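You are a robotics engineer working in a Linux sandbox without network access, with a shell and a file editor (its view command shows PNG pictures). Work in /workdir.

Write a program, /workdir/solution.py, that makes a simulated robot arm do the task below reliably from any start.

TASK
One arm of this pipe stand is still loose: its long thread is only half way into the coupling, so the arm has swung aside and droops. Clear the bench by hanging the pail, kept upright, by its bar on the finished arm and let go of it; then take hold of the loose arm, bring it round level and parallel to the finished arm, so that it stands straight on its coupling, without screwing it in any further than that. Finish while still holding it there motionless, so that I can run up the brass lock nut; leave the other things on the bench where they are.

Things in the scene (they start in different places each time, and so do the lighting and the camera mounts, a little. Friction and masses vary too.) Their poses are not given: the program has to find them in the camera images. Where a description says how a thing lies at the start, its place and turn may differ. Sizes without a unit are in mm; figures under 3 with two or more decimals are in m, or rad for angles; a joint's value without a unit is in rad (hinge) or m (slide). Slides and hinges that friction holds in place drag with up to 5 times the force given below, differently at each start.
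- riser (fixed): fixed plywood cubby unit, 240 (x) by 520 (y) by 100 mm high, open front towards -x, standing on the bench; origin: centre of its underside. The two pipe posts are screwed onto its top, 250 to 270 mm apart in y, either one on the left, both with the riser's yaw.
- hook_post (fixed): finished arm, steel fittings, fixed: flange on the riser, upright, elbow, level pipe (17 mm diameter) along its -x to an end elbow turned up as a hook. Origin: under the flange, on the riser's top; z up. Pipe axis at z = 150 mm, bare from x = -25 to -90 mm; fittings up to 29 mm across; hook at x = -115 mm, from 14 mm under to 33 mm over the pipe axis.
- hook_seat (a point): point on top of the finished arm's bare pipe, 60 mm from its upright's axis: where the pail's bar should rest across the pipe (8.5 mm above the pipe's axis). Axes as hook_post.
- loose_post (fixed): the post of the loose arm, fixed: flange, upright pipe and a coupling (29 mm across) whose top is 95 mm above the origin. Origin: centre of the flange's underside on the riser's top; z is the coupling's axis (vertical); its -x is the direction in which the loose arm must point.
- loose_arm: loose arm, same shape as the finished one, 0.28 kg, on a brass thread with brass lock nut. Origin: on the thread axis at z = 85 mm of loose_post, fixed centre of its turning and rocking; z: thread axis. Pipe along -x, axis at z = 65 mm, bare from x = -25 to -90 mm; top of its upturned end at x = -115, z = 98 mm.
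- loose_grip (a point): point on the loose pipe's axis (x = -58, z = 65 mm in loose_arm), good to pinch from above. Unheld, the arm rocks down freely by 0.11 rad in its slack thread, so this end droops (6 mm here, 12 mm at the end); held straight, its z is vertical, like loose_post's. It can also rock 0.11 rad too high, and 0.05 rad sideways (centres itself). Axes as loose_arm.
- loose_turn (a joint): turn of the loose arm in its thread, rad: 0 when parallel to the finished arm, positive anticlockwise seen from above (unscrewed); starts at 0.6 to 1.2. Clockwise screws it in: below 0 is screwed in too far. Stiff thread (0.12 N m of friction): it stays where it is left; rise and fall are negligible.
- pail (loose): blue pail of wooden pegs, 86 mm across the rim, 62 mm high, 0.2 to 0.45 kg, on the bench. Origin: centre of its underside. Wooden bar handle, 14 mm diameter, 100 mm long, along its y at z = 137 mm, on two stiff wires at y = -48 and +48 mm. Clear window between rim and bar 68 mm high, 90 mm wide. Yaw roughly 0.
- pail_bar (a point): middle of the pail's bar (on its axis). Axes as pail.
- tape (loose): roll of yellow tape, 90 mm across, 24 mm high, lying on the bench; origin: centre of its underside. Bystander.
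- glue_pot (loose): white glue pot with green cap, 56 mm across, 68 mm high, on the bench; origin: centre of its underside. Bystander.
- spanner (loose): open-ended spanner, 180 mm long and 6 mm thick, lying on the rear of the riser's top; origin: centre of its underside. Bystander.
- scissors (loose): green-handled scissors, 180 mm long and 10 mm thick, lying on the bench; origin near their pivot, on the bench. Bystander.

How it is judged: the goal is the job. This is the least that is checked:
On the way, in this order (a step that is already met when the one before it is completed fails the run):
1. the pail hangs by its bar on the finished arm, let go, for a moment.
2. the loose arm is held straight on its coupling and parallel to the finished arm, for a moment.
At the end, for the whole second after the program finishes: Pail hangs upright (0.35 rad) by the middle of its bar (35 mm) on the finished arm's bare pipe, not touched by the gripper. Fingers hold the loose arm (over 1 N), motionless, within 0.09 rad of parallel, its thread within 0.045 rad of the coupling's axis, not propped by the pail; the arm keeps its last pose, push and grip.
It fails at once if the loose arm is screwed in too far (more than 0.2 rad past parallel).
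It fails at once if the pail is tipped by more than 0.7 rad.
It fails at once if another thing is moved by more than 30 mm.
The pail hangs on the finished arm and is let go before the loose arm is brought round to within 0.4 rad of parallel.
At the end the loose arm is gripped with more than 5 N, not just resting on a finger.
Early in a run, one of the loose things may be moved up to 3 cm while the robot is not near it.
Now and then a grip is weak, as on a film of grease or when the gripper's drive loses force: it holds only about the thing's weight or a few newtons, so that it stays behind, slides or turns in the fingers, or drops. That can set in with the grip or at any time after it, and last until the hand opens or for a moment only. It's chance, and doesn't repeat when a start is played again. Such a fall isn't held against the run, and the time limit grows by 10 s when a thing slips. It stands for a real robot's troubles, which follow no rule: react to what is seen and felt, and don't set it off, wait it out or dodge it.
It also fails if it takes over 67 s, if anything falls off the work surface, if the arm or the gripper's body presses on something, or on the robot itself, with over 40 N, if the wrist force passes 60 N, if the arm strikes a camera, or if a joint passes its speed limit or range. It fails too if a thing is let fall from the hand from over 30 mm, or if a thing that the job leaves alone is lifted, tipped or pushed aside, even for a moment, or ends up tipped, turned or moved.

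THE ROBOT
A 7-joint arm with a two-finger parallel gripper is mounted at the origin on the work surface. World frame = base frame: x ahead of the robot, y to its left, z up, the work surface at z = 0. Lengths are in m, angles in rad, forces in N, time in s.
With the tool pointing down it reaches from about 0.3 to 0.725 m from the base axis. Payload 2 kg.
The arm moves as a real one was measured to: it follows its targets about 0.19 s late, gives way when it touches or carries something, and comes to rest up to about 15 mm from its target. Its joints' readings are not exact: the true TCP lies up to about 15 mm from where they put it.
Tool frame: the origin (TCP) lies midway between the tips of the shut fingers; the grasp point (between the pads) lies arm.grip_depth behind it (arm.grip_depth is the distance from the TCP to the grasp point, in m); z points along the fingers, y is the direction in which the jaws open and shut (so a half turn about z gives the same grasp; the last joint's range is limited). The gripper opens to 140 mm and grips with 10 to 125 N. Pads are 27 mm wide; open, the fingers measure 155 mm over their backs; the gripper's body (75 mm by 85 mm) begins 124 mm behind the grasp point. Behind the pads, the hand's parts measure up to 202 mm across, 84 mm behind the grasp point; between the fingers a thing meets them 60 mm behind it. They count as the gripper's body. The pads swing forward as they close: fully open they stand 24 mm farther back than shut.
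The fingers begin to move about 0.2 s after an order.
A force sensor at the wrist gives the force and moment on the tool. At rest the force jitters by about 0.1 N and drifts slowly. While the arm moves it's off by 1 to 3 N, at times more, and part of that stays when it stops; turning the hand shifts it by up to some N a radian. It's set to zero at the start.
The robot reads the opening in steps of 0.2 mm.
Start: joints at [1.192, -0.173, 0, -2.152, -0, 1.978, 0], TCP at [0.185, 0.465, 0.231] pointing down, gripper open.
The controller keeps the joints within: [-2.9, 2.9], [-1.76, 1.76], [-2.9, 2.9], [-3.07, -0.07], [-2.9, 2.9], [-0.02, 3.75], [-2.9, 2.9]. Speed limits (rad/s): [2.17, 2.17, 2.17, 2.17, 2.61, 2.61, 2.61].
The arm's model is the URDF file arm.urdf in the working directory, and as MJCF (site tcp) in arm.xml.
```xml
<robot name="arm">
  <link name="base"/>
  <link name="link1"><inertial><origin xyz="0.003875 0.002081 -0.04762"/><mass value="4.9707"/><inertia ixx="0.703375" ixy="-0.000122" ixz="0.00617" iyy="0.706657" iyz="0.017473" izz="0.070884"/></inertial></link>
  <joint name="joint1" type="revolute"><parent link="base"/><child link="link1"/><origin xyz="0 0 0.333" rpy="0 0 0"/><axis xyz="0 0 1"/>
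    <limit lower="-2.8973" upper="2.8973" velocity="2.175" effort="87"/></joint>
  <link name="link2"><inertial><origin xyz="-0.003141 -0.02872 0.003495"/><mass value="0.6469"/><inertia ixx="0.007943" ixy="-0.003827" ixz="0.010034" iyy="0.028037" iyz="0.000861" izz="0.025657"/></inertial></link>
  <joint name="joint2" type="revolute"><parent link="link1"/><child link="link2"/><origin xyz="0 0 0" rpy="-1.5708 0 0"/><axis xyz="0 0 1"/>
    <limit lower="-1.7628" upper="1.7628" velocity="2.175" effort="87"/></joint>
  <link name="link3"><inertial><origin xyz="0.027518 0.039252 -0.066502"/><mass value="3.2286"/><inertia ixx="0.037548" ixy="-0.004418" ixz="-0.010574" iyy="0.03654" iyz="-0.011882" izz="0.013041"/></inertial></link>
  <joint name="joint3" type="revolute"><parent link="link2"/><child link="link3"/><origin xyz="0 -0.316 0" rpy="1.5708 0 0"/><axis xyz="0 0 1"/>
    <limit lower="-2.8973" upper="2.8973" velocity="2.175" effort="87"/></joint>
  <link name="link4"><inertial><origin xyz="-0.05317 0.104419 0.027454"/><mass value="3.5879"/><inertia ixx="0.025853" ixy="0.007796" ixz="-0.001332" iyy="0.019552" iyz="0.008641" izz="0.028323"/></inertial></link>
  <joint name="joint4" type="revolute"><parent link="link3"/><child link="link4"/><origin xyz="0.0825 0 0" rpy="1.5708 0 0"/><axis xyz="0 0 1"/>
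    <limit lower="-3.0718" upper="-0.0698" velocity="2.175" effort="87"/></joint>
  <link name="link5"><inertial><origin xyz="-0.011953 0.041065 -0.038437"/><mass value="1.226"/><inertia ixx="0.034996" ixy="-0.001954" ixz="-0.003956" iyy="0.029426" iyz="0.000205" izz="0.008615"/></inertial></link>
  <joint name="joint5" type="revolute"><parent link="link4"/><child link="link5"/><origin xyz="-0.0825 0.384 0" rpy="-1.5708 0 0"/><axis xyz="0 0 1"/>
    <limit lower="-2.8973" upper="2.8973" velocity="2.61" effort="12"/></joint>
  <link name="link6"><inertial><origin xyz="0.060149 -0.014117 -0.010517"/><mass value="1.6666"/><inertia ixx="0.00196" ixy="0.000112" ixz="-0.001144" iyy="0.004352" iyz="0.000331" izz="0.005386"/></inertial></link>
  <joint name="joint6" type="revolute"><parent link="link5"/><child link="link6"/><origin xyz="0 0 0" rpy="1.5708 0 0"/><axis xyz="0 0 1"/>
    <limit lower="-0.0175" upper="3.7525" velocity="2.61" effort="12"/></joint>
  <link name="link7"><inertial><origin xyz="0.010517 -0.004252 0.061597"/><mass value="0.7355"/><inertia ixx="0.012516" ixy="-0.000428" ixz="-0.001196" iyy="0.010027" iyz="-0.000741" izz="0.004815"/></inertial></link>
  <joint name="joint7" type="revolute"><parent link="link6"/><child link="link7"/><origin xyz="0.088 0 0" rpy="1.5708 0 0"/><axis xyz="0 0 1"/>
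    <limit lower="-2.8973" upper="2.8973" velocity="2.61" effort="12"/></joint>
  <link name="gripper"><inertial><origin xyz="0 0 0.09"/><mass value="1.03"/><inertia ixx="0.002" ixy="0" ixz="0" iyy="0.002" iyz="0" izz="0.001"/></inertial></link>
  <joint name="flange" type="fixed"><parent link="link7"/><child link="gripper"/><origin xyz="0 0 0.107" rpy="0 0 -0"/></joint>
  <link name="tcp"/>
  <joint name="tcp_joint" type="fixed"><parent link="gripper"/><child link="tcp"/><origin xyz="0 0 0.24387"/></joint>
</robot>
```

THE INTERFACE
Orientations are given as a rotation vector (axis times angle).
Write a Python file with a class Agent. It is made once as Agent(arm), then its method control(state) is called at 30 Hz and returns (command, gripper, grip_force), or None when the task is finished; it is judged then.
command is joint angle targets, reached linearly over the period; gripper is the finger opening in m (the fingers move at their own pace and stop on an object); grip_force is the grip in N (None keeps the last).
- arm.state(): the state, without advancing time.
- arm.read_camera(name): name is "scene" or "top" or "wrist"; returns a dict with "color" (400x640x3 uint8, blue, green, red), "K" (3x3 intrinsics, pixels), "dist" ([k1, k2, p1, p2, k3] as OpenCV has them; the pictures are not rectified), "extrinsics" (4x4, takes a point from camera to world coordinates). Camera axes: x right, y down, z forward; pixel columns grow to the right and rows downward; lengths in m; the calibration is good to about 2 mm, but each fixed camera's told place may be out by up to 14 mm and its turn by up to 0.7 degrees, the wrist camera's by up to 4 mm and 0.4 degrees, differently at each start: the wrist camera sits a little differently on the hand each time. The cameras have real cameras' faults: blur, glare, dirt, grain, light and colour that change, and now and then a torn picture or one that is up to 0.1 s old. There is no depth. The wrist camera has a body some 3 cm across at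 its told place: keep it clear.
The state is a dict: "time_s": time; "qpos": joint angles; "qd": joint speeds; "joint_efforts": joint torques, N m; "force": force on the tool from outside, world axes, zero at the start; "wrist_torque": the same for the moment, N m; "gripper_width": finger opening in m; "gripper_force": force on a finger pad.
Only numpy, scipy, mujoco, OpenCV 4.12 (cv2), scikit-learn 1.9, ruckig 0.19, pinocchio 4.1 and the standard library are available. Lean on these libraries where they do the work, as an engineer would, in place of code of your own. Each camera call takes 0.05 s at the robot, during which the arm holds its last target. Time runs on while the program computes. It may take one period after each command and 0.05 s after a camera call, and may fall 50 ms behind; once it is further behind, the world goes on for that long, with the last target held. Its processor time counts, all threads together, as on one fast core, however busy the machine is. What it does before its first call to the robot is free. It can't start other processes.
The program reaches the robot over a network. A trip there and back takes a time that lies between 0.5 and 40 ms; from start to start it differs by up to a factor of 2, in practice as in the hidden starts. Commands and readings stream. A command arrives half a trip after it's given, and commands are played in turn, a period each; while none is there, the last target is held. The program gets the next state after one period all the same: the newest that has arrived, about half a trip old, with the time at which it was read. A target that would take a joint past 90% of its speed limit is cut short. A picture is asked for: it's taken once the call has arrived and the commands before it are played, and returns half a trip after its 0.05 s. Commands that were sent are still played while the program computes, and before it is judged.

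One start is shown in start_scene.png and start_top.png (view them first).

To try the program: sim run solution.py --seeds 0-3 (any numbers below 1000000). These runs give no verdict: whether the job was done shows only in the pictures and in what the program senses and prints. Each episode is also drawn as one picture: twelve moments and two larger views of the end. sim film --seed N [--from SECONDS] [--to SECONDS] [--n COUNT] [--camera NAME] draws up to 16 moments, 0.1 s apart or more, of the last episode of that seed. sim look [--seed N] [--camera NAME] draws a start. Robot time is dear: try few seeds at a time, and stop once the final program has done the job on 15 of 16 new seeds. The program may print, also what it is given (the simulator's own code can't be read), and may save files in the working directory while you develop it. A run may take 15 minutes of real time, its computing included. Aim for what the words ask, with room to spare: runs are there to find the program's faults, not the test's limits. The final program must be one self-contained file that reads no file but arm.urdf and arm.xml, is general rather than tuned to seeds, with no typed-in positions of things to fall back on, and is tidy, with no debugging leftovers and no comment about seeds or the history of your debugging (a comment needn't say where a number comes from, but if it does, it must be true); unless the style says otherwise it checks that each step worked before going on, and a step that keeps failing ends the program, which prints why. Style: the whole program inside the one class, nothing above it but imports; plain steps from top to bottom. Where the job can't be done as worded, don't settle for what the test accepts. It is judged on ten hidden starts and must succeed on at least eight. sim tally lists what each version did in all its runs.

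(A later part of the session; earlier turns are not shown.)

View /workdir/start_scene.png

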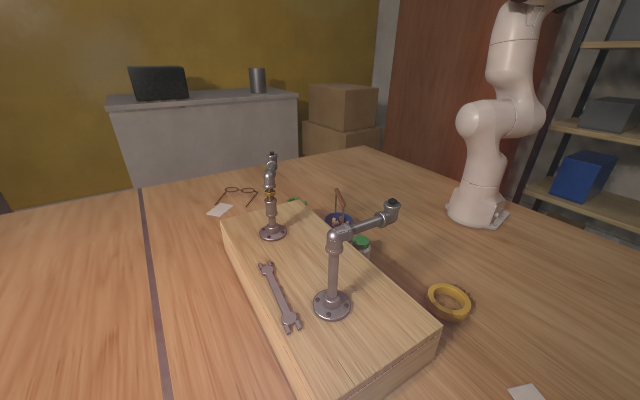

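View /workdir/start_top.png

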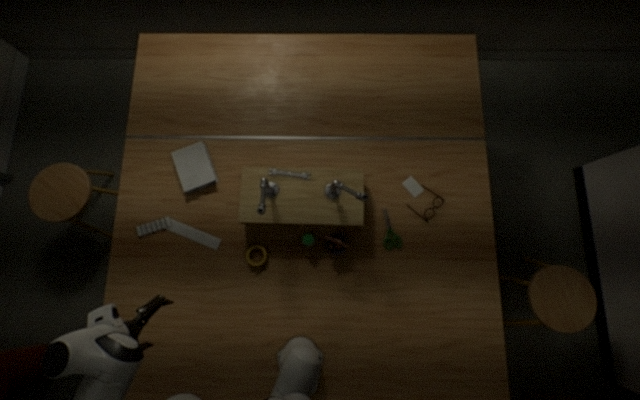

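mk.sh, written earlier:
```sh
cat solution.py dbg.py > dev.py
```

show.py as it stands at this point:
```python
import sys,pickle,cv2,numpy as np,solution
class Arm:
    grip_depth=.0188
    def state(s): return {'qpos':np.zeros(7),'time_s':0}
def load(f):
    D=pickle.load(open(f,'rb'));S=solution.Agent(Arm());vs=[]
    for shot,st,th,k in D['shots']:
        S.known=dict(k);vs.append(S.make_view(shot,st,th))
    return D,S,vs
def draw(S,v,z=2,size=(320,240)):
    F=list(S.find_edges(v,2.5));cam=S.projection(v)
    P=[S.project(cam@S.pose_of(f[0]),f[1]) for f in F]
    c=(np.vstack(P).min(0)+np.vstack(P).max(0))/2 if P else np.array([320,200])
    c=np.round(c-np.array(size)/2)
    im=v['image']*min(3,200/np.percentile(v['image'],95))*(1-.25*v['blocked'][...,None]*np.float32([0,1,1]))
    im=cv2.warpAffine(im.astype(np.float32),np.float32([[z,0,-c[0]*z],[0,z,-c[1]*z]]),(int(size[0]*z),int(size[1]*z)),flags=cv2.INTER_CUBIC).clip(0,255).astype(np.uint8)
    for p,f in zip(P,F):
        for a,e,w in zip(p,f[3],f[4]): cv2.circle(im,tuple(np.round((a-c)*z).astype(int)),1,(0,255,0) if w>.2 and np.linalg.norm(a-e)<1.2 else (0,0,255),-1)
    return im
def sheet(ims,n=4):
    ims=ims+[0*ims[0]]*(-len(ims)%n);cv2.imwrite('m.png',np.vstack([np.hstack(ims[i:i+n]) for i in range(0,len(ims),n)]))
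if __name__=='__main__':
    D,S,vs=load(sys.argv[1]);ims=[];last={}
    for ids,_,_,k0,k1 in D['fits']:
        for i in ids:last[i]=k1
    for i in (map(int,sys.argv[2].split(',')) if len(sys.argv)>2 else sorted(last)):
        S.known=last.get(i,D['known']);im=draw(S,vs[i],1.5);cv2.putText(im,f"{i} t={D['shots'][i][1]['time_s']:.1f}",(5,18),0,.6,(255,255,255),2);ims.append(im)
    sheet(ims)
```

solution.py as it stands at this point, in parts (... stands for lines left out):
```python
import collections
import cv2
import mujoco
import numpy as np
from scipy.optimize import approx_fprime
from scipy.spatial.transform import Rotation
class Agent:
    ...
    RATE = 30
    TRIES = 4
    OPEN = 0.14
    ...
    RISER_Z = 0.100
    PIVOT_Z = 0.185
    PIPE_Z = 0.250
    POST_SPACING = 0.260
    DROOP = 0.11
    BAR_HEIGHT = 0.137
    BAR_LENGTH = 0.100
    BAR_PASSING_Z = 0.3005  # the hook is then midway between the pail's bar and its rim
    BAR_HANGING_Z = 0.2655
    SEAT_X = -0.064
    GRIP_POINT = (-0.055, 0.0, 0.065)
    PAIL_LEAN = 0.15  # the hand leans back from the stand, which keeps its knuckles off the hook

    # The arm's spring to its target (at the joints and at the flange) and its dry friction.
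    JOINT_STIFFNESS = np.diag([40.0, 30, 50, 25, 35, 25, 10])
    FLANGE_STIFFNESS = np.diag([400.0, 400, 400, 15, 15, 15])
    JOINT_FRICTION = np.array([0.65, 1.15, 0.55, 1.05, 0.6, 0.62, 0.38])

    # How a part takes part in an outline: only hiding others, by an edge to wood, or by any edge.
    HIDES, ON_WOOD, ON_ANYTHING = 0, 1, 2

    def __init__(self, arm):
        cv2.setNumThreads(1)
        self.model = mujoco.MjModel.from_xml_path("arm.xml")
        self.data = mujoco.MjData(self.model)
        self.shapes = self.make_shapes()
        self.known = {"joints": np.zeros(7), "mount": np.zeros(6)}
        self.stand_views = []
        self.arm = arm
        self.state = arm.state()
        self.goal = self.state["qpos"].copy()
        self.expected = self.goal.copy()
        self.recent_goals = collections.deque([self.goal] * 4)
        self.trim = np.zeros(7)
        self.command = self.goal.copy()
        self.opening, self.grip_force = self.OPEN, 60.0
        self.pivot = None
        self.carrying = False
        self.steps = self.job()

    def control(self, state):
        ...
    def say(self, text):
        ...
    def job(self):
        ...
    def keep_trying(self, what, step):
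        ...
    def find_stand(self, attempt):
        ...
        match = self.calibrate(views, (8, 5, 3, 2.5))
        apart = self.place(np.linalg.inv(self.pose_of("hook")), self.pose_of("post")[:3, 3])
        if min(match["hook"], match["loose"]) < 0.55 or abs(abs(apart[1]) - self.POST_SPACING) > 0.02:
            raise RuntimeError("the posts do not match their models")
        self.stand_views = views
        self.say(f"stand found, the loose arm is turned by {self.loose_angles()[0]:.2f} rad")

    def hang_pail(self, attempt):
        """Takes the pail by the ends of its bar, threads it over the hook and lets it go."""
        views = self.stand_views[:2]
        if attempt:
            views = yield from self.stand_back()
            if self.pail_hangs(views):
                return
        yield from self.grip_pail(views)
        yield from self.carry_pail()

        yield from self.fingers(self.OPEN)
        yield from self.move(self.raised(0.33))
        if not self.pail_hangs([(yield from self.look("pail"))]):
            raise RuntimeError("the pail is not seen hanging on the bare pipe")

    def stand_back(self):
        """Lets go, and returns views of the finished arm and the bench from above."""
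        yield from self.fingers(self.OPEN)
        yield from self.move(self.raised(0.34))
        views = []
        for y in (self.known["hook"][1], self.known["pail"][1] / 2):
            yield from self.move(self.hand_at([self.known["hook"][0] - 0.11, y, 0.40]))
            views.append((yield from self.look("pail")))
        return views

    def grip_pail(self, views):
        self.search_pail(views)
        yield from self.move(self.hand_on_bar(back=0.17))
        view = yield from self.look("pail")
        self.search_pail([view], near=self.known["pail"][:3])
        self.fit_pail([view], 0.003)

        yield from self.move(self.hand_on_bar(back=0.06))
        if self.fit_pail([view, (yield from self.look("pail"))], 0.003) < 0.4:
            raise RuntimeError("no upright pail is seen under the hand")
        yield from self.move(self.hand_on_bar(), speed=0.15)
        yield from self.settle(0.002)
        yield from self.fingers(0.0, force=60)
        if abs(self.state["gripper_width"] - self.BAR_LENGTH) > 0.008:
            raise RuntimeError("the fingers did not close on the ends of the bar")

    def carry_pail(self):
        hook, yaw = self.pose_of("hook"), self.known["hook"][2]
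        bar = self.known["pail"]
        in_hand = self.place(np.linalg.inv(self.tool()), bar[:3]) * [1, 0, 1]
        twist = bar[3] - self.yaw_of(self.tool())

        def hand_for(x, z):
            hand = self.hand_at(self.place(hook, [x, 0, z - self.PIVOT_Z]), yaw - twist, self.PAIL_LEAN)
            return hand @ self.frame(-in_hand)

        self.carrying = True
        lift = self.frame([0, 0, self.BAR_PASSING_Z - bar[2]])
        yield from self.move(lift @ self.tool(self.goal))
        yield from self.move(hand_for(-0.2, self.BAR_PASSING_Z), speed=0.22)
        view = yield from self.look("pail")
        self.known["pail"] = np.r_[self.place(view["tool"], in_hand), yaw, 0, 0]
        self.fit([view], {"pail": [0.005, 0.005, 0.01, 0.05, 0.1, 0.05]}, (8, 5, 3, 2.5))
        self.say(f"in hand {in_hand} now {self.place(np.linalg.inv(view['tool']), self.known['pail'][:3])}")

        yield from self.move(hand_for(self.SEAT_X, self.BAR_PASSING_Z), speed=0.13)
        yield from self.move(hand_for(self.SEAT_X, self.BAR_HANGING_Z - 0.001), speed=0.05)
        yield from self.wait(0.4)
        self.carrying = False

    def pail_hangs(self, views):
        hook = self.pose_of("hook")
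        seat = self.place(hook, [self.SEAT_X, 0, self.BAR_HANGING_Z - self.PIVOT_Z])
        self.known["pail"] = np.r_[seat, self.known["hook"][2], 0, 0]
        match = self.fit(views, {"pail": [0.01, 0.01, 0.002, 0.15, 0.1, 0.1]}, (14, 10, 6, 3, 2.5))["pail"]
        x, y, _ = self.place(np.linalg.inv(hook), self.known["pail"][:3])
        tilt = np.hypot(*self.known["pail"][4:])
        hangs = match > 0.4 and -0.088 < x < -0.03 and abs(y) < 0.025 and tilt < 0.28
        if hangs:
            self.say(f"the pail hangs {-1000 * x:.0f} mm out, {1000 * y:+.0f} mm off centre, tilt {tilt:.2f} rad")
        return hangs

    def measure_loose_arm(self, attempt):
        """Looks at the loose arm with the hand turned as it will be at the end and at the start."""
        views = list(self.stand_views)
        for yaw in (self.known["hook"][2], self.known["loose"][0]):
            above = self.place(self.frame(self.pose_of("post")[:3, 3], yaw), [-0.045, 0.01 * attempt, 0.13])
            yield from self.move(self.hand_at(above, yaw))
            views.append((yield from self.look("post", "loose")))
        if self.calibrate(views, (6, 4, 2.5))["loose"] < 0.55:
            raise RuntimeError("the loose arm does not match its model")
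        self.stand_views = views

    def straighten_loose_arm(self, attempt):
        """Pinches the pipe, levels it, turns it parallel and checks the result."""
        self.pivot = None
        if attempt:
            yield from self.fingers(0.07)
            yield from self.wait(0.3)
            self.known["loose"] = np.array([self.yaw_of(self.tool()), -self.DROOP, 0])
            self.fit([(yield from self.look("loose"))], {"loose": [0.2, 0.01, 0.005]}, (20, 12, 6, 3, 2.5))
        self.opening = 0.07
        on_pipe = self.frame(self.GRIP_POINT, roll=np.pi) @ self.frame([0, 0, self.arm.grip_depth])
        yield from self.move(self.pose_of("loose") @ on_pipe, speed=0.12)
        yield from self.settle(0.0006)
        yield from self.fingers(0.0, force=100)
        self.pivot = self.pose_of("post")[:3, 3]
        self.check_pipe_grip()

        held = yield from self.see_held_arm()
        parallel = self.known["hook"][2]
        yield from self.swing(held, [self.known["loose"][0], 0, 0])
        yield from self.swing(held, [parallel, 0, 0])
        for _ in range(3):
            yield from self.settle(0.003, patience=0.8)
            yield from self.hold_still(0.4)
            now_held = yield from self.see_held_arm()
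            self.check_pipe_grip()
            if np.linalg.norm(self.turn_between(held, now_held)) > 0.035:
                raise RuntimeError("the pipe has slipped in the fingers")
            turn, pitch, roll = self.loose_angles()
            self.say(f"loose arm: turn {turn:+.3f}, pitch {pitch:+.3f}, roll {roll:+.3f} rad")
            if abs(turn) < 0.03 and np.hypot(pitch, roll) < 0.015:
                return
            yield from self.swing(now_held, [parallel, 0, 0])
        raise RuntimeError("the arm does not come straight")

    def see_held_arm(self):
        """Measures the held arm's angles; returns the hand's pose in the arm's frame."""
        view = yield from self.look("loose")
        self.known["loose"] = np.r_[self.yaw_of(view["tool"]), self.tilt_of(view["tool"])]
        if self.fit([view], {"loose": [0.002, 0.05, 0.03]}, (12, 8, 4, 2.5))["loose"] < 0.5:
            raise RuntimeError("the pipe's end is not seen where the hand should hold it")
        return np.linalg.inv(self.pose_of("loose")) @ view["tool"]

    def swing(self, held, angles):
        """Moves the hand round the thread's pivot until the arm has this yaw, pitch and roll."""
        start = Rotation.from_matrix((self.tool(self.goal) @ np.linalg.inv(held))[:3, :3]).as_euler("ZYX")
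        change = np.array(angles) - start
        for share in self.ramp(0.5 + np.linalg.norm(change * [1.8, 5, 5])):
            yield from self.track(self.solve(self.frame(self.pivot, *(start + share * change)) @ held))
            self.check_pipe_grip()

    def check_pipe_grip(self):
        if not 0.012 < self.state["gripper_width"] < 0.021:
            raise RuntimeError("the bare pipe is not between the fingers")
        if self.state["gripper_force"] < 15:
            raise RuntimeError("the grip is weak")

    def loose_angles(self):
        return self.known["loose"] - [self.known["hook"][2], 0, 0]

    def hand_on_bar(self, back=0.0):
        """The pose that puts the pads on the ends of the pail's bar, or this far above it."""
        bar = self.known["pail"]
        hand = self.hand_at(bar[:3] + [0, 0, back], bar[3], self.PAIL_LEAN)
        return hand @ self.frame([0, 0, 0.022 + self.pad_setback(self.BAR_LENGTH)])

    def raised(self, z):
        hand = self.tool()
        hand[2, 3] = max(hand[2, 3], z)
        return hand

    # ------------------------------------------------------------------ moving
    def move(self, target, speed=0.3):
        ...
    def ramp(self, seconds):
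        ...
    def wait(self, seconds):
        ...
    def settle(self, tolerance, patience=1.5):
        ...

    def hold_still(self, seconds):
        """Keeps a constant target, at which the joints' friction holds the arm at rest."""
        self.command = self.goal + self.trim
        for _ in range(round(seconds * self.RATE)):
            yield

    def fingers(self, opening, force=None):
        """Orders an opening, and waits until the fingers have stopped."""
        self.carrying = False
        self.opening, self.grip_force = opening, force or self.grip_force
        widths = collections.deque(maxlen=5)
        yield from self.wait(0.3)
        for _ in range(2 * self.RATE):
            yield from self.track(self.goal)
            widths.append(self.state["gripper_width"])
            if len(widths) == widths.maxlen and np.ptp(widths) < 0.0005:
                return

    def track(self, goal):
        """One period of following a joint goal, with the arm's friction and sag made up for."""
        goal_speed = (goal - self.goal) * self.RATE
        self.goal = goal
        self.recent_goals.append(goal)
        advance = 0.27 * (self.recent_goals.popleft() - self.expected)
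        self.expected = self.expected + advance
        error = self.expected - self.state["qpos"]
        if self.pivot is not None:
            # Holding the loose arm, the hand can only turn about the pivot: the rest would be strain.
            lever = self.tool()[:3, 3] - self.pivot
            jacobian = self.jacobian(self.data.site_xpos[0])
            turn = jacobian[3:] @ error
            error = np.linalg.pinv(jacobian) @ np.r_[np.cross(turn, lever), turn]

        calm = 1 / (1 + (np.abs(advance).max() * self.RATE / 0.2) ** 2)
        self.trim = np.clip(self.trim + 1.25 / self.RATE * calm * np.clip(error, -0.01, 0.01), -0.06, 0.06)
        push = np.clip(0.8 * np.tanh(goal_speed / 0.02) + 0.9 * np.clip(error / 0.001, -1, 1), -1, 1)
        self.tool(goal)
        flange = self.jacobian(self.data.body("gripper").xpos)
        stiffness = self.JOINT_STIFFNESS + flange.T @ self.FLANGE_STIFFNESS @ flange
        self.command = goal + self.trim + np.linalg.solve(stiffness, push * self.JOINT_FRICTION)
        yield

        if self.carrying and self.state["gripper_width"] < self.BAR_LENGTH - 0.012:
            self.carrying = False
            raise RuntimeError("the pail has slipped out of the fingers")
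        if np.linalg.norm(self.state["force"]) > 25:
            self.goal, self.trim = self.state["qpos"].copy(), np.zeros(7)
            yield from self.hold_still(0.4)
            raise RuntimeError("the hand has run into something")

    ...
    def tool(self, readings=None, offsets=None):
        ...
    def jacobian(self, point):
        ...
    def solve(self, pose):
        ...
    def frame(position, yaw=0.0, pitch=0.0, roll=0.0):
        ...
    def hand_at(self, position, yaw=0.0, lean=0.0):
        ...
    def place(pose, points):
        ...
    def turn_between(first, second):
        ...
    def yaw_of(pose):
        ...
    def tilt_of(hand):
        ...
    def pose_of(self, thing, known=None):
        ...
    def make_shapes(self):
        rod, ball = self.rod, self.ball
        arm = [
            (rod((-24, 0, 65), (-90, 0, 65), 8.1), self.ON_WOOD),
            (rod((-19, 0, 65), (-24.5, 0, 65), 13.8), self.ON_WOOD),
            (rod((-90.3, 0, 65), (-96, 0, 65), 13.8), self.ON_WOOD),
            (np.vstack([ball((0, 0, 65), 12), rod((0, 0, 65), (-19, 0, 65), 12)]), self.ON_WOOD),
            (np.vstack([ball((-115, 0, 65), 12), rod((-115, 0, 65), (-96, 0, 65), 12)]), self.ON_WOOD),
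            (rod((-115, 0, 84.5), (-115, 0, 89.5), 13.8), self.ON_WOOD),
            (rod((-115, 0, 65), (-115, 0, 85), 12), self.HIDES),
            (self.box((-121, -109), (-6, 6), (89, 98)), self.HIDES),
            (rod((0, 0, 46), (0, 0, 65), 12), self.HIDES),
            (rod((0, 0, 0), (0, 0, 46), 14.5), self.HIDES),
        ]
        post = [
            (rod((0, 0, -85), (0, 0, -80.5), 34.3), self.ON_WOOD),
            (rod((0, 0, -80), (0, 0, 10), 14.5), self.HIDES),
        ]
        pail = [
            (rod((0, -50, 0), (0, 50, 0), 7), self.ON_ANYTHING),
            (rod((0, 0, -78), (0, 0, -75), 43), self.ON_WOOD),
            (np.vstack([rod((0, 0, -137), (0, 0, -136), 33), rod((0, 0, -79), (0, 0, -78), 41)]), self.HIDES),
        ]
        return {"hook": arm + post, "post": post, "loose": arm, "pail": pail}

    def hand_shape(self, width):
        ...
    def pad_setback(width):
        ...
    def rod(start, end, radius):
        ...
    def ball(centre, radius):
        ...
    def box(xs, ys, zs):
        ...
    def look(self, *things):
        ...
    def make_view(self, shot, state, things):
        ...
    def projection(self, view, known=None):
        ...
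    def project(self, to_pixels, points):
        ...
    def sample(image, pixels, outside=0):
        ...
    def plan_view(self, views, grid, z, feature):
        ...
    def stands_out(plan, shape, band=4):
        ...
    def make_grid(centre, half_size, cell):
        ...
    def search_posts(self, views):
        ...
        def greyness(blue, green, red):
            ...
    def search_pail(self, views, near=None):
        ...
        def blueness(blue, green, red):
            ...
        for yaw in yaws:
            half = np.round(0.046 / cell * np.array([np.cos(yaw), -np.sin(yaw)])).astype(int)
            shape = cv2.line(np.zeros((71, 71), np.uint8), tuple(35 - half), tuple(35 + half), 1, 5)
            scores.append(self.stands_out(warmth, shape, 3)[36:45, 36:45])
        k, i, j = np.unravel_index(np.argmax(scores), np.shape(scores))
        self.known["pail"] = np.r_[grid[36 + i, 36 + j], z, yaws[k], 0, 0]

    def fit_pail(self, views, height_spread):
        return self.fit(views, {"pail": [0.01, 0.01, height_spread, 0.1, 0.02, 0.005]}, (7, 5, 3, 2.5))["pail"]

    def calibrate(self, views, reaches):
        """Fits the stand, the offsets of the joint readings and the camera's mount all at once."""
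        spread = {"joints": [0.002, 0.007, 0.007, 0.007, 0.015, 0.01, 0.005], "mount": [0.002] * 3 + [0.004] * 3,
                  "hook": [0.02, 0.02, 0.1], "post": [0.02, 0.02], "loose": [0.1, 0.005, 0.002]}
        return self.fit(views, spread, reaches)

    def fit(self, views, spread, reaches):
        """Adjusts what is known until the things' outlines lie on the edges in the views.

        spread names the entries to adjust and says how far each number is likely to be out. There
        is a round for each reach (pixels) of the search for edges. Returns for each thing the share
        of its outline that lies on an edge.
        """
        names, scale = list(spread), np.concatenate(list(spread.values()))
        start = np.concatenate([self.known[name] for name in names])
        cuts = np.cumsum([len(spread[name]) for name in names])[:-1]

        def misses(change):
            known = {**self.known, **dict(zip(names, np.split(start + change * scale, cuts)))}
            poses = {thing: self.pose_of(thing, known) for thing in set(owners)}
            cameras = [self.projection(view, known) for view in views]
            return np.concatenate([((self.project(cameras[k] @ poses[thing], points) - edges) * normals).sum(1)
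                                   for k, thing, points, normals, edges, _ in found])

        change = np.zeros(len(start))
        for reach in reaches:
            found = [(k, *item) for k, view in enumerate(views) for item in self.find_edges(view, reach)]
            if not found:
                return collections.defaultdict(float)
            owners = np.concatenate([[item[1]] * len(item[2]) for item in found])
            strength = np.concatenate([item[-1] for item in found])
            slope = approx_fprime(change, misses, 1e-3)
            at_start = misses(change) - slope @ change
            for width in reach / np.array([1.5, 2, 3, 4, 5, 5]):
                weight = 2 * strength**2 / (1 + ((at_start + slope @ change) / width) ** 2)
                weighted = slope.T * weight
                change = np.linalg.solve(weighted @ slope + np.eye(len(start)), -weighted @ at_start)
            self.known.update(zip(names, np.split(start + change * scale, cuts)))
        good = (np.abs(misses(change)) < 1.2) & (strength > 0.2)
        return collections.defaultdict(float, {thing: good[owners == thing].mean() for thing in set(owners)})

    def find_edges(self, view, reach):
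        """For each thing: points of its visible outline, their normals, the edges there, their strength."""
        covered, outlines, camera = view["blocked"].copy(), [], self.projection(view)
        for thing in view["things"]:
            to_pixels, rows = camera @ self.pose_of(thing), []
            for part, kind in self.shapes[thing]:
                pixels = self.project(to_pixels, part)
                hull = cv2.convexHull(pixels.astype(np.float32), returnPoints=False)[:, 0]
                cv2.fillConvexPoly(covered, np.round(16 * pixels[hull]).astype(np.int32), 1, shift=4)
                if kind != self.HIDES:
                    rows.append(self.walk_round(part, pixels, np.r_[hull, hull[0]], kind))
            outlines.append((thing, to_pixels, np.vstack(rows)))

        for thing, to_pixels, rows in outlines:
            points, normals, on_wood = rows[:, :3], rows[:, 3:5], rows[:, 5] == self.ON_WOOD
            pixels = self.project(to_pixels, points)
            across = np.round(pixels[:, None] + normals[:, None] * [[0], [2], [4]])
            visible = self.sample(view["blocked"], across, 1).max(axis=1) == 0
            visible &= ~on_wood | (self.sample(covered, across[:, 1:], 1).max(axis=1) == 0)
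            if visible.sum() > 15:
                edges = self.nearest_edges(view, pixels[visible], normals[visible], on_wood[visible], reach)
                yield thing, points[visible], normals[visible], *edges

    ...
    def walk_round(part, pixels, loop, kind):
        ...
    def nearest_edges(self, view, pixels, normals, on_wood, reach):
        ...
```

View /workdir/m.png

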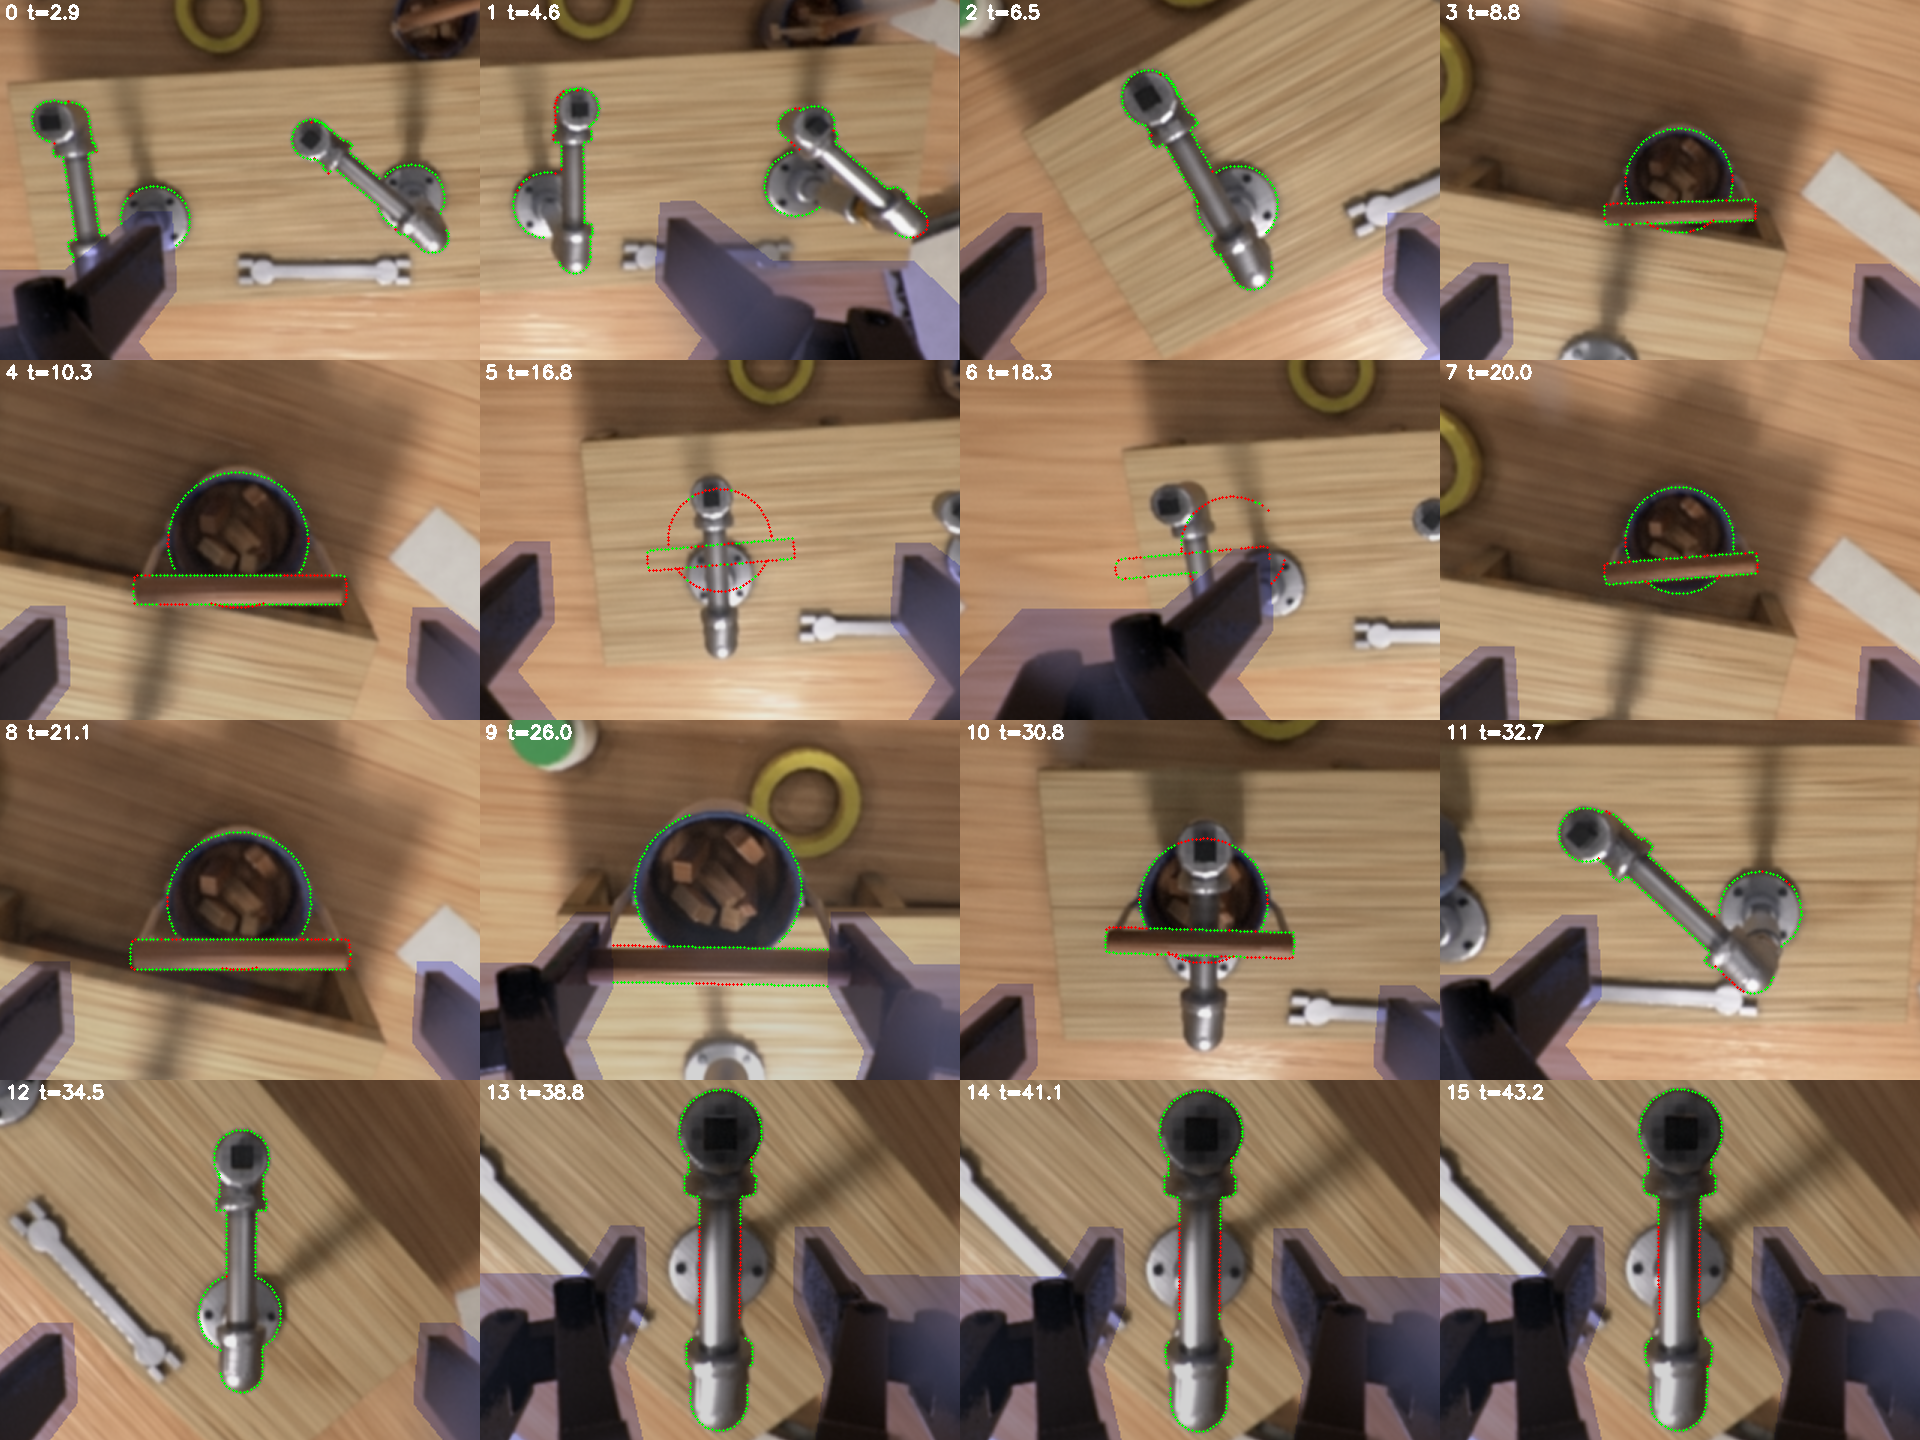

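```bash
cd /workdir; cat > t4.py <<'E'
from show import *
import mujoco
np.set_printoptions(precision=4,suppress=True,linewidth=200)
D,S,vs=load('d/r_15470116.pk');S.known=dict(D['known'])
# plan view at riser top
g=S.make_grid((.56,.05),(.2,.32),.0005)
ims=[]
for i in (0,3):
    v=vs[i];im=S.sample(v['image'],S.project(S.projection(v),np.dstack([g,np.full(g.shape[:2],.1)]))).astype(np.uint8)
    px=lambda x,y:(int((y-g[0,0,1])/.0005),int((x-g[0,0,0])/.0005))
    cv2.circle(im,px(.477,.2414),86,(0,255,0));cv2.circle(im,px(*S.known['post']),4,(0,255,0));ims.append(im[100:700,680:])
cv2.imwrite('m.png',np.hstack(ims))
l=D['log'];t=np.array([x['time_s'] for x in l]);q=np.array([x['qpos'] for x in l]);qd=np.array([x['qd'] for x in l]);ta=np.array([x['joint_efforts'] for x in l])
qdd=np.gradient(qd,t,axis=0);F=[];m,d=S.model,S.data
for a,b,e,u in zip(q,qd,qdd,ta):
    d.qpos[:]=a+S.known['joints'];d.qvel[:]=b;d.qacc[:]=e;mujoco.mj_inverse(m,d);F.append(u-d.qfrc_inverse)
F=np.array(F);free=np.array([x['gripper_force']==0 for x in l])
for j in range(7):
  for lo,hi in((.006,.04),(.04,9)):
    k=(abs(qd[:,j])>lo)&(abs(qd[:,j])<hi)&free
    print(j,lo,k.sum(),np.median(F[k&(qd[:,j]>0),j]).round(2),np.median(F[k&(qd[:,j]<0),j]).round(2))
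for ids,k in(((3,4),3),((7,8),6)):
  for L,rb,R,h in[(50,7,43,75),(50,7,44,75),(51,7,44,75),(51,7,43,75),(50,7,43,73),(50,7.3,43.5,75),(50,7,42,75)]:
    S.shapes['pail'][0]=(S.rod((0,-L,0),(0,L,0),rb),2);S.shapes['pail'][1]=(S.rod((0,0,-h-3),(0,0,-h),R),1)
    S.known['pail']=D['fits'][k][4]['pail'].copy();r=S.fit_pail([vs[i] for i in ids],.01);print(L,rb,R,h,r,S.known['pail'])
E
python3 t4.py
```

View /workdir/m.png

```text
0 0.006 119 0.73 -0.54
0 0.04 298 0.71 -0.47
1 0.006 207 0.18 -1.85
1 0.04 396 0.13 -2.11
2 0.006 54 0.49 -0.53
2 0.04 0 nan nan
3 0.006 182 1.52 -0.43
3 0.04 420 1.53 -0.35
4 0.006 198 1.15 -1.11
4 0.04 65 1.23 -1.07
5 0.006 149 0.56 -0.69
5 0.04 393 0.57 -0.69
6 0.006 164 0.4 -0.4
6 0.04 303 0.39 -0.4
50 7 43 75 0.7728459530026109 [ 0.4762  0.2407  0.139   0.2775 -0.009  -0.0043]
50 7 44 75 0.8093994778067886 [ 0.4779  0.2406  0.1352  0.2762 -0.0123  0.0016]
51 7 44 75 0.7622739018087855 [ 0.4774  0.2414  0.136   0.2735 -0.0148 -0.008 ]
51 7 43 75 0.7622739018087855 [ 0.476   0.2411  0.1394  0.2753 -0.0103 -0.0087]
50 7 43 73 0.7821522309711286 [ 0.4768  0.2406  0.1376  0.2763 -0.     -0.0017]
50 7.3 43.5 75 0.8105263157894737 [ 0.4777  0.2407  0.1354  0.2864 -0.0055  0.0014]
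50 7 42 75 0.7579787234042553 [ 0.4745  0.2406  0.143   0.2783 -0.0071 -0.0072]
50 7 43 75 0.8552971576227391 [ 0.4568  0.2276  0.1381  0.3167 -0.0009  0.0024]
50 7 44 75 0.7842639593908629 [ 0.4575  0.2275  0.1365  0.3167 -0.0116  0.0028]
51 7 44 75 0.7355163727959698 [ 0.4573  0.2277  0.1369  0.3157 -0.0131  0.    ]
51 7 43 75 0.8132992327365729 [ 0.4566  0.2277  0.1385  0.3158 -0.0023 -0.0002]
50 7 43 73 0.8664921465968587 [0.4571 0.2276 0.1374 0.317  0.0065 0.0028]
50 7.3 43.5 75 0.8483290488431876 [ 0.4573  0.2275  0.1364  0.3171 -0.006   0.0033]
50 7 42 75 0.781578947368421 [ 0.4552  0.2275  0.1418  0.3151 -0.0022 -0.0005]
numpy/_core/fromnumeric.py:3860: RuntimeWarning: Mean of empty slice.
  return _methods._mean(a, axis=axis, dtype=dtype,
numpy/_core/_methods.py:144: RuntimeWarning: invalid value encountered in scalar divide
  ret = ret.dtype.type(ret / rcount)
```

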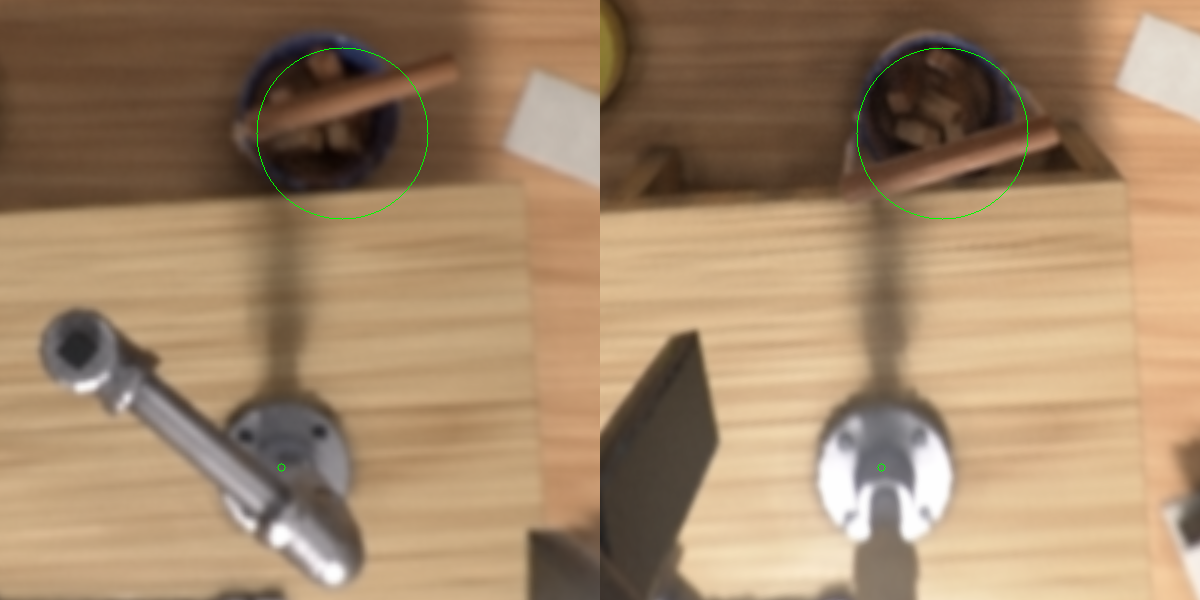

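```bash
cd /workdir; python3 - <<'E'
s=open('solution.py').read()
def rep(a,b):
    global s
    assert s.count(a)==1,(s.count(a),a); s=s.replace(a,b)
def between(a,b,new):
    global s
    i=s.index(a);j=s.index(b,i);s=s[:i]+new+s[j:]
rep("PAIL_LEAN = 0.15 ","PAIL_LEAN = 0.35 ")
rep("    SEAT_X = -0.064\n","    SEAT_X = -0.064\n    CLEAR_X = -0.210  # this far in front of the posts the pail is clear of the riser's top and the hook\n")
rep("[0.65, 1.15, 0.55, 1.05, 0.6, 0.62, 0.38])","[0.62, 1.1, 0.52, 0.97, 1.13, 0.62, 0.39])\n    HAND_SAG, PAIL_WEIGHT = 1.4, 3.2  # N, loads that the arm does not hold up by itself")
rep("        self.carrying = False\n        self.steps","        self.carrying = False\n        self.load = 0.0\n        self.way_back = []\n        self.steps")
between("    def hang_pail(","    def measure_loose_arm",'''    def hang_pail(self, attempt):
        """Takes the pail by the ends of its bar, threads it over the hook and lets it go."""
        views = self.stand_views[:2]
        if attempt:
            views = yield from self.start_over()
            if self.pail_hangs(views):
                return
        yield from self.find_pail(views)
        yield from self.grip_pail()
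        yield from self.carry_pail()

        yield from self.let_go_of_pail()
        above = self.place(self.pose_of("hook"), [-0.06, 0, 0.15])
        yield from self.move(self.raised(0.32), self.hand_at(above, self.known["hook"][2]))
        if not self.pail_hangs([(yield from self.look("pail"))]):
            raise RuntimeError("the pail is not seen hanging on the bare pipe")

    def start_over(self):
        """Sets the pail down if it is still in the hand; returns fresh views of the hook and the bench."""
        if self.carrying:
            yield from self.move(*reversed(self.way_back), speed=0.2)
            yield from self.wait(0.3)
        yield from self.let_go_of_pail()
        hook_x, hook_y, _ = self.known["hook"]
        last_y = self.tool()[1, 3]
        yield from self.move(self.frame([-0.03, 0, 0]) @ self.raised(0.33))
        views = []
        for x, y in ((hook_x - 0.2, last_y), (hook_x - 0.09, hook_y)):
            yield from self.move(self.hand_at([x, y, 0.36]))
            views.append((yield from self.look("pail")))
        return views

    def find_pail(self, views):
        """Finds the pail roughly in the given views, then exactly from right above it."""
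        self.search_pail(views)
        x, y, _, yaw = self.known["pail"][:4]
        yield from self.move(self.hand_at([x + 0.03, y, 0.32], yaw))
        self.pail_view = yield from self.look("pail")
        self.search_pail([self.pail_view], near=self.known["pail"][:3])
        if self.fit_standing_pail([self.pail_view]) < 0.35:
            raise RuntimeError("no upright pail is seen")

    def grip_pail(self):
        """Comes in from the robot's side, under the pipe arms, and closes on the ends of the bar."""
        self.opening = 0.128
        yield from self.move(self.frame([-0.045, 0, 0.06]) @ self.hand_on_bar())
        if self.fit_standing_pail([(yield from self.look("pail"))]) < 0.35:
            raise RuntimeError("the pail is no longer where it was seen")
        yield from self.move(self.hand_on_bar(), speed=0.09)
        yield from self.settle(0.0015)
        yield from self.close_on(self.BAR_LENGTH, force=60)
        if abs(self.state["gripper_width"] - self.BAR_LENGTH) > 0.008:
            raise RuntimeError("the fingers did not close on the ends of the bar")

    def carry_pail(self):
        """Draws the pail from under the riser's edge, brings it before the hook, over it and down."""
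        hook = self.pose_of("hook")
        view = yield from self.look("pail")
        self.fit([view], {"pail": [0.003, 0.002, 1e-5, 0.03, 0.02, 0.005]}, (5, 3, 2.5))
        held = np.linalg.inv(self.pose_of("pail")) @ view["tool"]
        x, y, _ = self.place(np.linalg.inv(hook), self.known["pail"][:3])
        z, yaw = self.known["pail"][2], self.known["pail"][3] - self.known["hook"][2]

        def hand_for(x, y, z, yaw=0.0):
            return hook @ self.frame([x, y, z - self.PIVOT_Z], yaw) @ held

        clear_x, carrying_z = min(x, self.CLEAR_X), self.BAR_HEIGHT + 0.105
        way = [hand_for(x, y, z + 0.01, yaw), hand_for(clear_x, y, z + 0.01, yaw),
               hand_for(clear_x, y, carrying_z, yaw), hand_for(self.CLEAR_X, 0, carrying_z),
               hand_for(self.CLEAR_X, 0, self.BAR_PASSING_Z)]
        self.way_back = [hand_for(clear_x, y, z + 0.004, yaw)]
        self.carrying, self.load = True, self.PAIL_WEIGHT
        yield from self.move(*way[:2], speed=0.12)
        yield from self.move(*way[2:], speed=0.2)
        self.way_back += way[2:]

        view = yield from self.look("pail")
        self.known["pail"] = np.r_[(view["tool"] @ np.linalg.inv(held))[:3, 3], self.known["hook"][2], 0, 0]
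        match = self.fit([view], {"pail": [0.0005, 0.001, 0.01, 0.03, 0.1, 0.02]}, (14, 8, 4, 2.5))["pail"]
        slid = (view["tool"] @ np.linalg.inv(held))[2, 3] - self.known["pail"][2]
        self.say(f"slid {slid:.4f}")
        if match < 0.3 or abs(slid) > 0.008 or self.state["gripper_force"] < 15:
            raise RuntimeError("the pail is not firm in the fingers")

        yield from self.move(hand_for(self.SEAT_X, 0, self.BAR_PASSING_Z + slid), speed=0.11)
        self.way_back.append(self.tool(self.goal))
        self.load = 0.0
        yield from self.move(hand_for(self.SEAT_X, 0, self.BAR_HANGING_Z + slid), speed=0.05)
        yield from self.wait(0.4)

    def let_go_of_pail(self):
        self.carrying, self.load, self.opening = False, 0.0, self.OPEN
        yield from self.wait_for_fingers()

    def fit_standing_pail(self, views):
        return self.fit(views, {"pail": [0.01, 0.01, 0.0005, 0.1, 0.02, 0.005]}, (8, 5, 3, 2.5))["pail"]

    def pail_hangs(self, views):
        hook = self.pose_of("hook")
        seat = self.place(hook, [self.SEAT_X, 0, self.BAR_HANGING_Z - self.PIVOT_Z])
        self.known["pail"] = np.r_[seat, self.known["hook"][2], 0, 0]
        match = self.fit(views, {"pail": [0.01, 0.01, 0.002, 0.15, 0.1, 0.1]}, (14, 10, 6, 3, 2.5))["pail"]
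        x, y, _ = self.place(np.linalg.inv(hook), self.known["pail"][:3])
        tilt = np.hypot(*self.known["pail"][4:])
        hangs = match > 0.35 and -0.088 < x < -0.03 and abs(y) < 0.025 and tilt < 0.28
        if hangs:
            self.say(f"the pail hangs {-1000 * x:.0f} mm out, {1000 * y:+.0f} mm off centre, tilt {tilt:.2f} rad")
        return hangs

''')
between("    def fit_pail(","    def calibrate(","")
rep("            yield from self.fingers(0.07)\n            yield from self.wait(0.3)\n","            self.opening = 0.07\n            yield from self.wait_for_fingers()\n")
rep('self.look("loose"))], {','self.look("post", "loose"))], {')
rep('view = yield from self.look("loose")','view = yield from self.look("post", "loose")')
rep("yield from self.fingers(0.0, force=100)","yield from self.close_on(0.017, force=90)")
rep('0.012 < self.state["gripper_width"] < 0.021','0.008 < self.state["gripper_width"] < 0.021')
between("    def hand_on_bar(","    def raised",'''    def hand_on_bar(self):
        """The pose that puts the pads on the ends of the pail's bar."""
        hand = self.hand_at(self.known["pail"][:3], self.known["pail"][3], self.PAIL_LEAN)
        return hand @ self.frame([0, 0, 0.022 + self.pad_setback(self.BAR_LENGTH)])

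''')
between("    def move(","    def wait(",'''    def move(self, *targets, speed=0.3):
        """Moves the hand in straight lines through the targets, rounding the corners a little."""
        start = self.tool(self.goal)
        legs, end = [], 0.0
        for before, after in zip((start, *targets), targets):
            shift, turn = after[:3, 3] - before[:3, 3], self.turn_between(before, after)
            seconds = 0.4 + max(np.linalg.norm(shift) / speed, np.linalg.norm(turn) / 0.9)
            legs.append((max(end - 0.3, 0), seconds, shift, turn))
            end = legs[-1][0] + seconds
        for time in np.arange(1, end * self.RATE + 1) / self.RATE:
            pose = start.copy()
            for begin, seconds, shift, turn in legs:
                share = self.ease((time - begin) / seconds)
                pose[:3, 3] += share * shift
                pose[:3, :3] = Rotation.from_rotvec(share * turn).as_matrix() @ pose[:3, :3]
            yield from self.track(self.solve(pose))

    @staticmethod
    def ease(progress):
        u = np.clip(progress, 0, 1)
        return 10 * u**3 - 15 * u**4 + 6 * u**5

''')
rep("        for share in self.ramp(0.5 + np.linalg.norm(change * [1.8, 5, 5])):\n","        seconds = 0.5 + np.linalg.norm(change * [2.2, 5, 5])\n        for share in self.ease(np.linspace(0, 1, round(seconds * self.RATE))):\n")
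between("    def fingers(","        widths = coll",'''    def close_on(self, width, force):
        """Closes the fingers on a thing of this width, gently over the last millimetres."""
        self.grip_force = force
        for self.opening in np.r_[[width + 0.01] * 5, np.linspace(width + 0.01, width - 0.006, 10)]:
            yield from self.track(self.goal)
        self.opening = 0.0
        yield from self.wait_for_fingers()

    def wait_for_fingers(self):
''')
rep("        self.command = goal + self.trim + np.linalg.solve(stiffness, push * self.JOINT_FRICTION)\n",
"""        self.steady_command = goal + self.trim + np.linalg.solve(stiffness, flange[2] * (self.HAND_SAG + self.load))
        self.command = self.steady_command + np.linalg.solve(stiffness, push * self.JOINT_FRICTION)
""")
rep("        self.command = self.goal + self.trim\n","        self.command = self.steady_command\n")
rep("        self.command = self.goal.copy()\n","        self.command = self.steady_command = self.goal.copy()\n")
rep("""            self.goal, self.trim = self.state["qpos"].copy(), np.zeros(7)
""","""            self.goal = self.expected = self.steady_command = self.state["qpos"].copy()
            self.recent_goals, self.trim = collections.deque([self.goal] * 4), np.zeros(7)
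""")
rep("(0, 0, -78), (0, 0, -75), 43)","(0, 0, -77), (0, 0, -74), 43.3)")
rep("self.pail_view = yield","view = yield");s=s.replace("self.pail_view","view")
# match per kind
rep("""        return collections.defaultdict(float, {thing: good[owners == thing].mean() for thing in set(owners)})""",
"""        kinds = np.concatenate([item[2] for item in found])
        return collections.defaultdict(float, {
            thing: min(good[(owners == thing) & (kinds == kind)].mean() for kind in set(kinds[owners == thing]))
            for thing in set(owners)})""")
rep("for k, thing, points, normals, edges, _ in found","for k, thing, _, points, normals, edges, _ in found")
rep("yield thing, points[visible]","yield thing, on_wood[visible], points[visible]")
open('solution.py','w').write(s)
t=open('show.py').read().replace("F=list(S.find_edges(v,2.5))","F=[(f[0],*f[2:]) for f in S.find_edges(v,2.5)]");open('show.py','w').write(t)
E
sh mk.sh; sim run dev.py --seeds 8-9
```

```text
seed 8: ran (40.0 s, 0.43 s of it while the program computed)
  peaks (forces smoothed over 0.04 s; joint_speed as a share of its limit): {'wrist_N': 5.16, 'joint_speed': 0.71}
  printed:
      4.7 s     fit [0, 1] {'hook': 0.94, 'loose': 0.9, 'post': 1.0}  cpu 0.07
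      6.6 s     fit [0, 1, 2] {'hook': 0.95, 'loose': 0.9, 'post': 1.0} joints=[-0.0002  0.0071  0.     -0.0034  0.0205 -0.0007 -0.0057] mount=[-0.0008 -0.0007 -0.001  -0.0031  0.0019  0.0037] hook=[ 0.6677 -0.0483  0.0629] post=[0.6435 0.2121] loose=[ 0.8857 -0.1101 -0.0018] cpu 0.17
      6.6 s  stand found, the loose arm is turned by 0.82 rad
      8.7 s     fit [3] {'pail': 0.71} pail=[0.4778 0.2412 0.1371 0.296  0.008  0.0029] cpu 0.02
     10.3 s     fit [4] {'pail': 0.62} pail=[ 0.4763  0.2423  0.1361  0.2593 -0.0241 -0.0021] cpu 0.02
     13.6 s     fit [5] {'pail': 0.47} pail=[ 0.4774  0.2414  0.1361  0.2785 -0.0197 -0.0056] cpu 0.03
     17.8 s     fit [6] {'pail': 0.57} pail=[ 0.4592 -0.0598  0.3029  0.0777  0.0419  0.0035] cpu 0.02
     17.8 s  slid -0.0005
     23.5 s     fit [7] {'pail': 0.74} pail=[ 0.6042 -0.0538  0.2635  0.0847 -0.      0.0153] cpu 0.02
     23.5 s  the pail hangs 64 mm out, -1 mm off centre, tilt 0.02 rad
     27.3 s     fit [0, 1, 2, 8, 9] {'hook': 0.95, 'loose': 0.94, 'post': 0.99} joints=[-0.0002  0.0058 -0.0029 -0.0076  0.0212  0.0015 -0.0058] mount=[-0.0001 -0.0009 -0.0016 -0.0034  0.0017  0.0033] hook=[ 0.6672 -0.0493  0.0603] post=[0.6436 0.2111] loose=[ 0.8829 -0.1109 -0.0017] cpu 0.16
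     30.6 s     fit [10] {'loose': 0.95} loose=[ 0.8827 -0.1106  0.0069] cpu 0.02
     34.7 s     fit [11] {'loose': 0.9} loose=[ 0.0733 -0.0139  0.0227] cpu 0.02
     34.7 s  loose arm: turn +0.013, pitch -0.014, roll +0.023 rad
     36.1 s     fit [12] {'loose': 0.9} loose=[ 0.0628 -0.0012 -0.0037] cpu 0.03
     36.1 s  loose arm: turn +0.002, pitch -0.001, roll -0.004 rad
     36.1 s  the pail hangs, and the loose arm is held straight and parallel
     36.1 s  force [-0.4879  1.4297 -0.5791] grip 91.3 width 0.0123
     37.2 s     fit [13] {'loose': 0.9} loose=[ 0.0628 -0.0013 -0.0037] cpu 0.02
     38.5 s     fit [14] {'loose': 0.71} loose=[ 0.086  -0.1151  0.0022] cpu 0.02
     38.5 s  RELEASE held-after-1s [ 0.0024 -0.0013 -0.0037] released [ 0.0256 -0.1151  0.0022]
    saved d/r_15737950.pk
seed 9: ran (39.76 s, 0.46 s of it while the program computed)
  peaks (forces smoothed over 0.04 s; joint_speed as a share of its limit): {'wrist_N': 4.11, 'joint_speed': 0.69}
  printed:
      4.7 s     fit [0, 1] {'loose': 0.94, 'hook': 0.96, 'post': 0.93}  cpu 0.08
      6.4 s     fit [0, 1, 2] {'loose': 0.94, 'hook': 0.96, 'post': 0.95} joints=[-0.0002  0.0055  0.0038 -0.0044  0.0215  0.0003 -0.0045] mount=[-0.0013 -0.0013  0.0007 -0.0024  0.0006 -0.0044] hook=[ 0.7103 -0.1353  0.0642] post=[0.6867 0.1202] loose=[ 0.7864 -0.1155  0.001 ] cpu 0.14
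      6.4 s  stand found, the loose arm is turned by 0.72 rad
      8.5 s     fit [3] {'pail': 0.9} pail=[ 0.4973  0.1767  0.1371 -0.1458  0.0013  0.0009] cpu 0.04
     10.3 s     fit [4] {'pail': 0.77} pail=[ 0.4984  0.1777  0.1364 -0.1359  0.0125  0.003 ] cpu 0.03
     13.8 s     fit [5] {'pail': 0.74} pail=[ 0.4982  0.178   0.1364 -0.1271  0.0107  0.0037] cpu 0.02
     17.8 s     fit [6] {'pail': 0.75} pail=[ 0.5028 -0.1467  0.3033  0.0585 -0.0009 -0.004 ] cpu 0.02
     17.8 s  slid 0.0013
     23.7 s     fit [7] {'pail': 0.72} pail=[ 0.6455 -0.14    0.2626  0.0481  0.0108  0.0108] cpu 0.02
     23.7 s  the pail hangs 65 mm out, -0 mm off centre, tilt 0.02 rad
     27.3 s     fit [0, 1, 2, 8, 9] {'loose': 0.94, 'hook': 0.96, 'post': 0.93} joints=[-0.0002  0.0033  0.0057 -0.005   0.0211 -0.0025 -0.0045] mount=[-0.0027 -0.0024  0.0024 -0.0019  0.0013 -0.0055] hook=[ 0.7083 -0.1347  0.0661] post=[0.6846 0.1199] loose=[ 0.7849 -0.1151  0.0017] cpu 0.12
     30.4 s     fit [10] {'loose': 0.98} loose=[ 0.7851 -0.1096  0.0094] cpu 0.02
     34.4 s     fit [11] {'loose': 0.93} loose=[ 0.073  -0.0126  0.0117] cpu 0.02
     34.4 s  loose arm: turn +0.007, pitch -0.013, roll +0.012 rad
     35.9 s     fit [12] {'loose': 0.94} loose=[ 0.0664 -0.0034 -0.0007] cpu 0.05
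     35.9 s  loose arm: turn +0.000, pitch -0.003, roll -0.001 rad
     35.9 s  the pail hangs, and the loose arm is held straight and parallel
     35.9 s  force [-0.9509 -1.3782 -0.317 ] grip 90.1 width 0.0127
     37.0 s     fit [13] {'loose': 0.95} loose=[ 0.0665 -0.0028 -0.0007] cpu 0.02
     38.3 s     fit [14] {'loose': 0.74} loose=[ 0.0815 -0.1129  0.0004] cpu 0.03
     38.3 s  RELEASE held-after-1s [ 0.0004 -0.0028 -0.0007] released [ 0.0154 -0.1129  0.0004]
    saved d/r_15738832.pk
seed 8 drawn, picture: /workdir/pics/film_6_8.png
seed 9 drawn, picture: /workdir/pics/film_6_9.png
2 run
```

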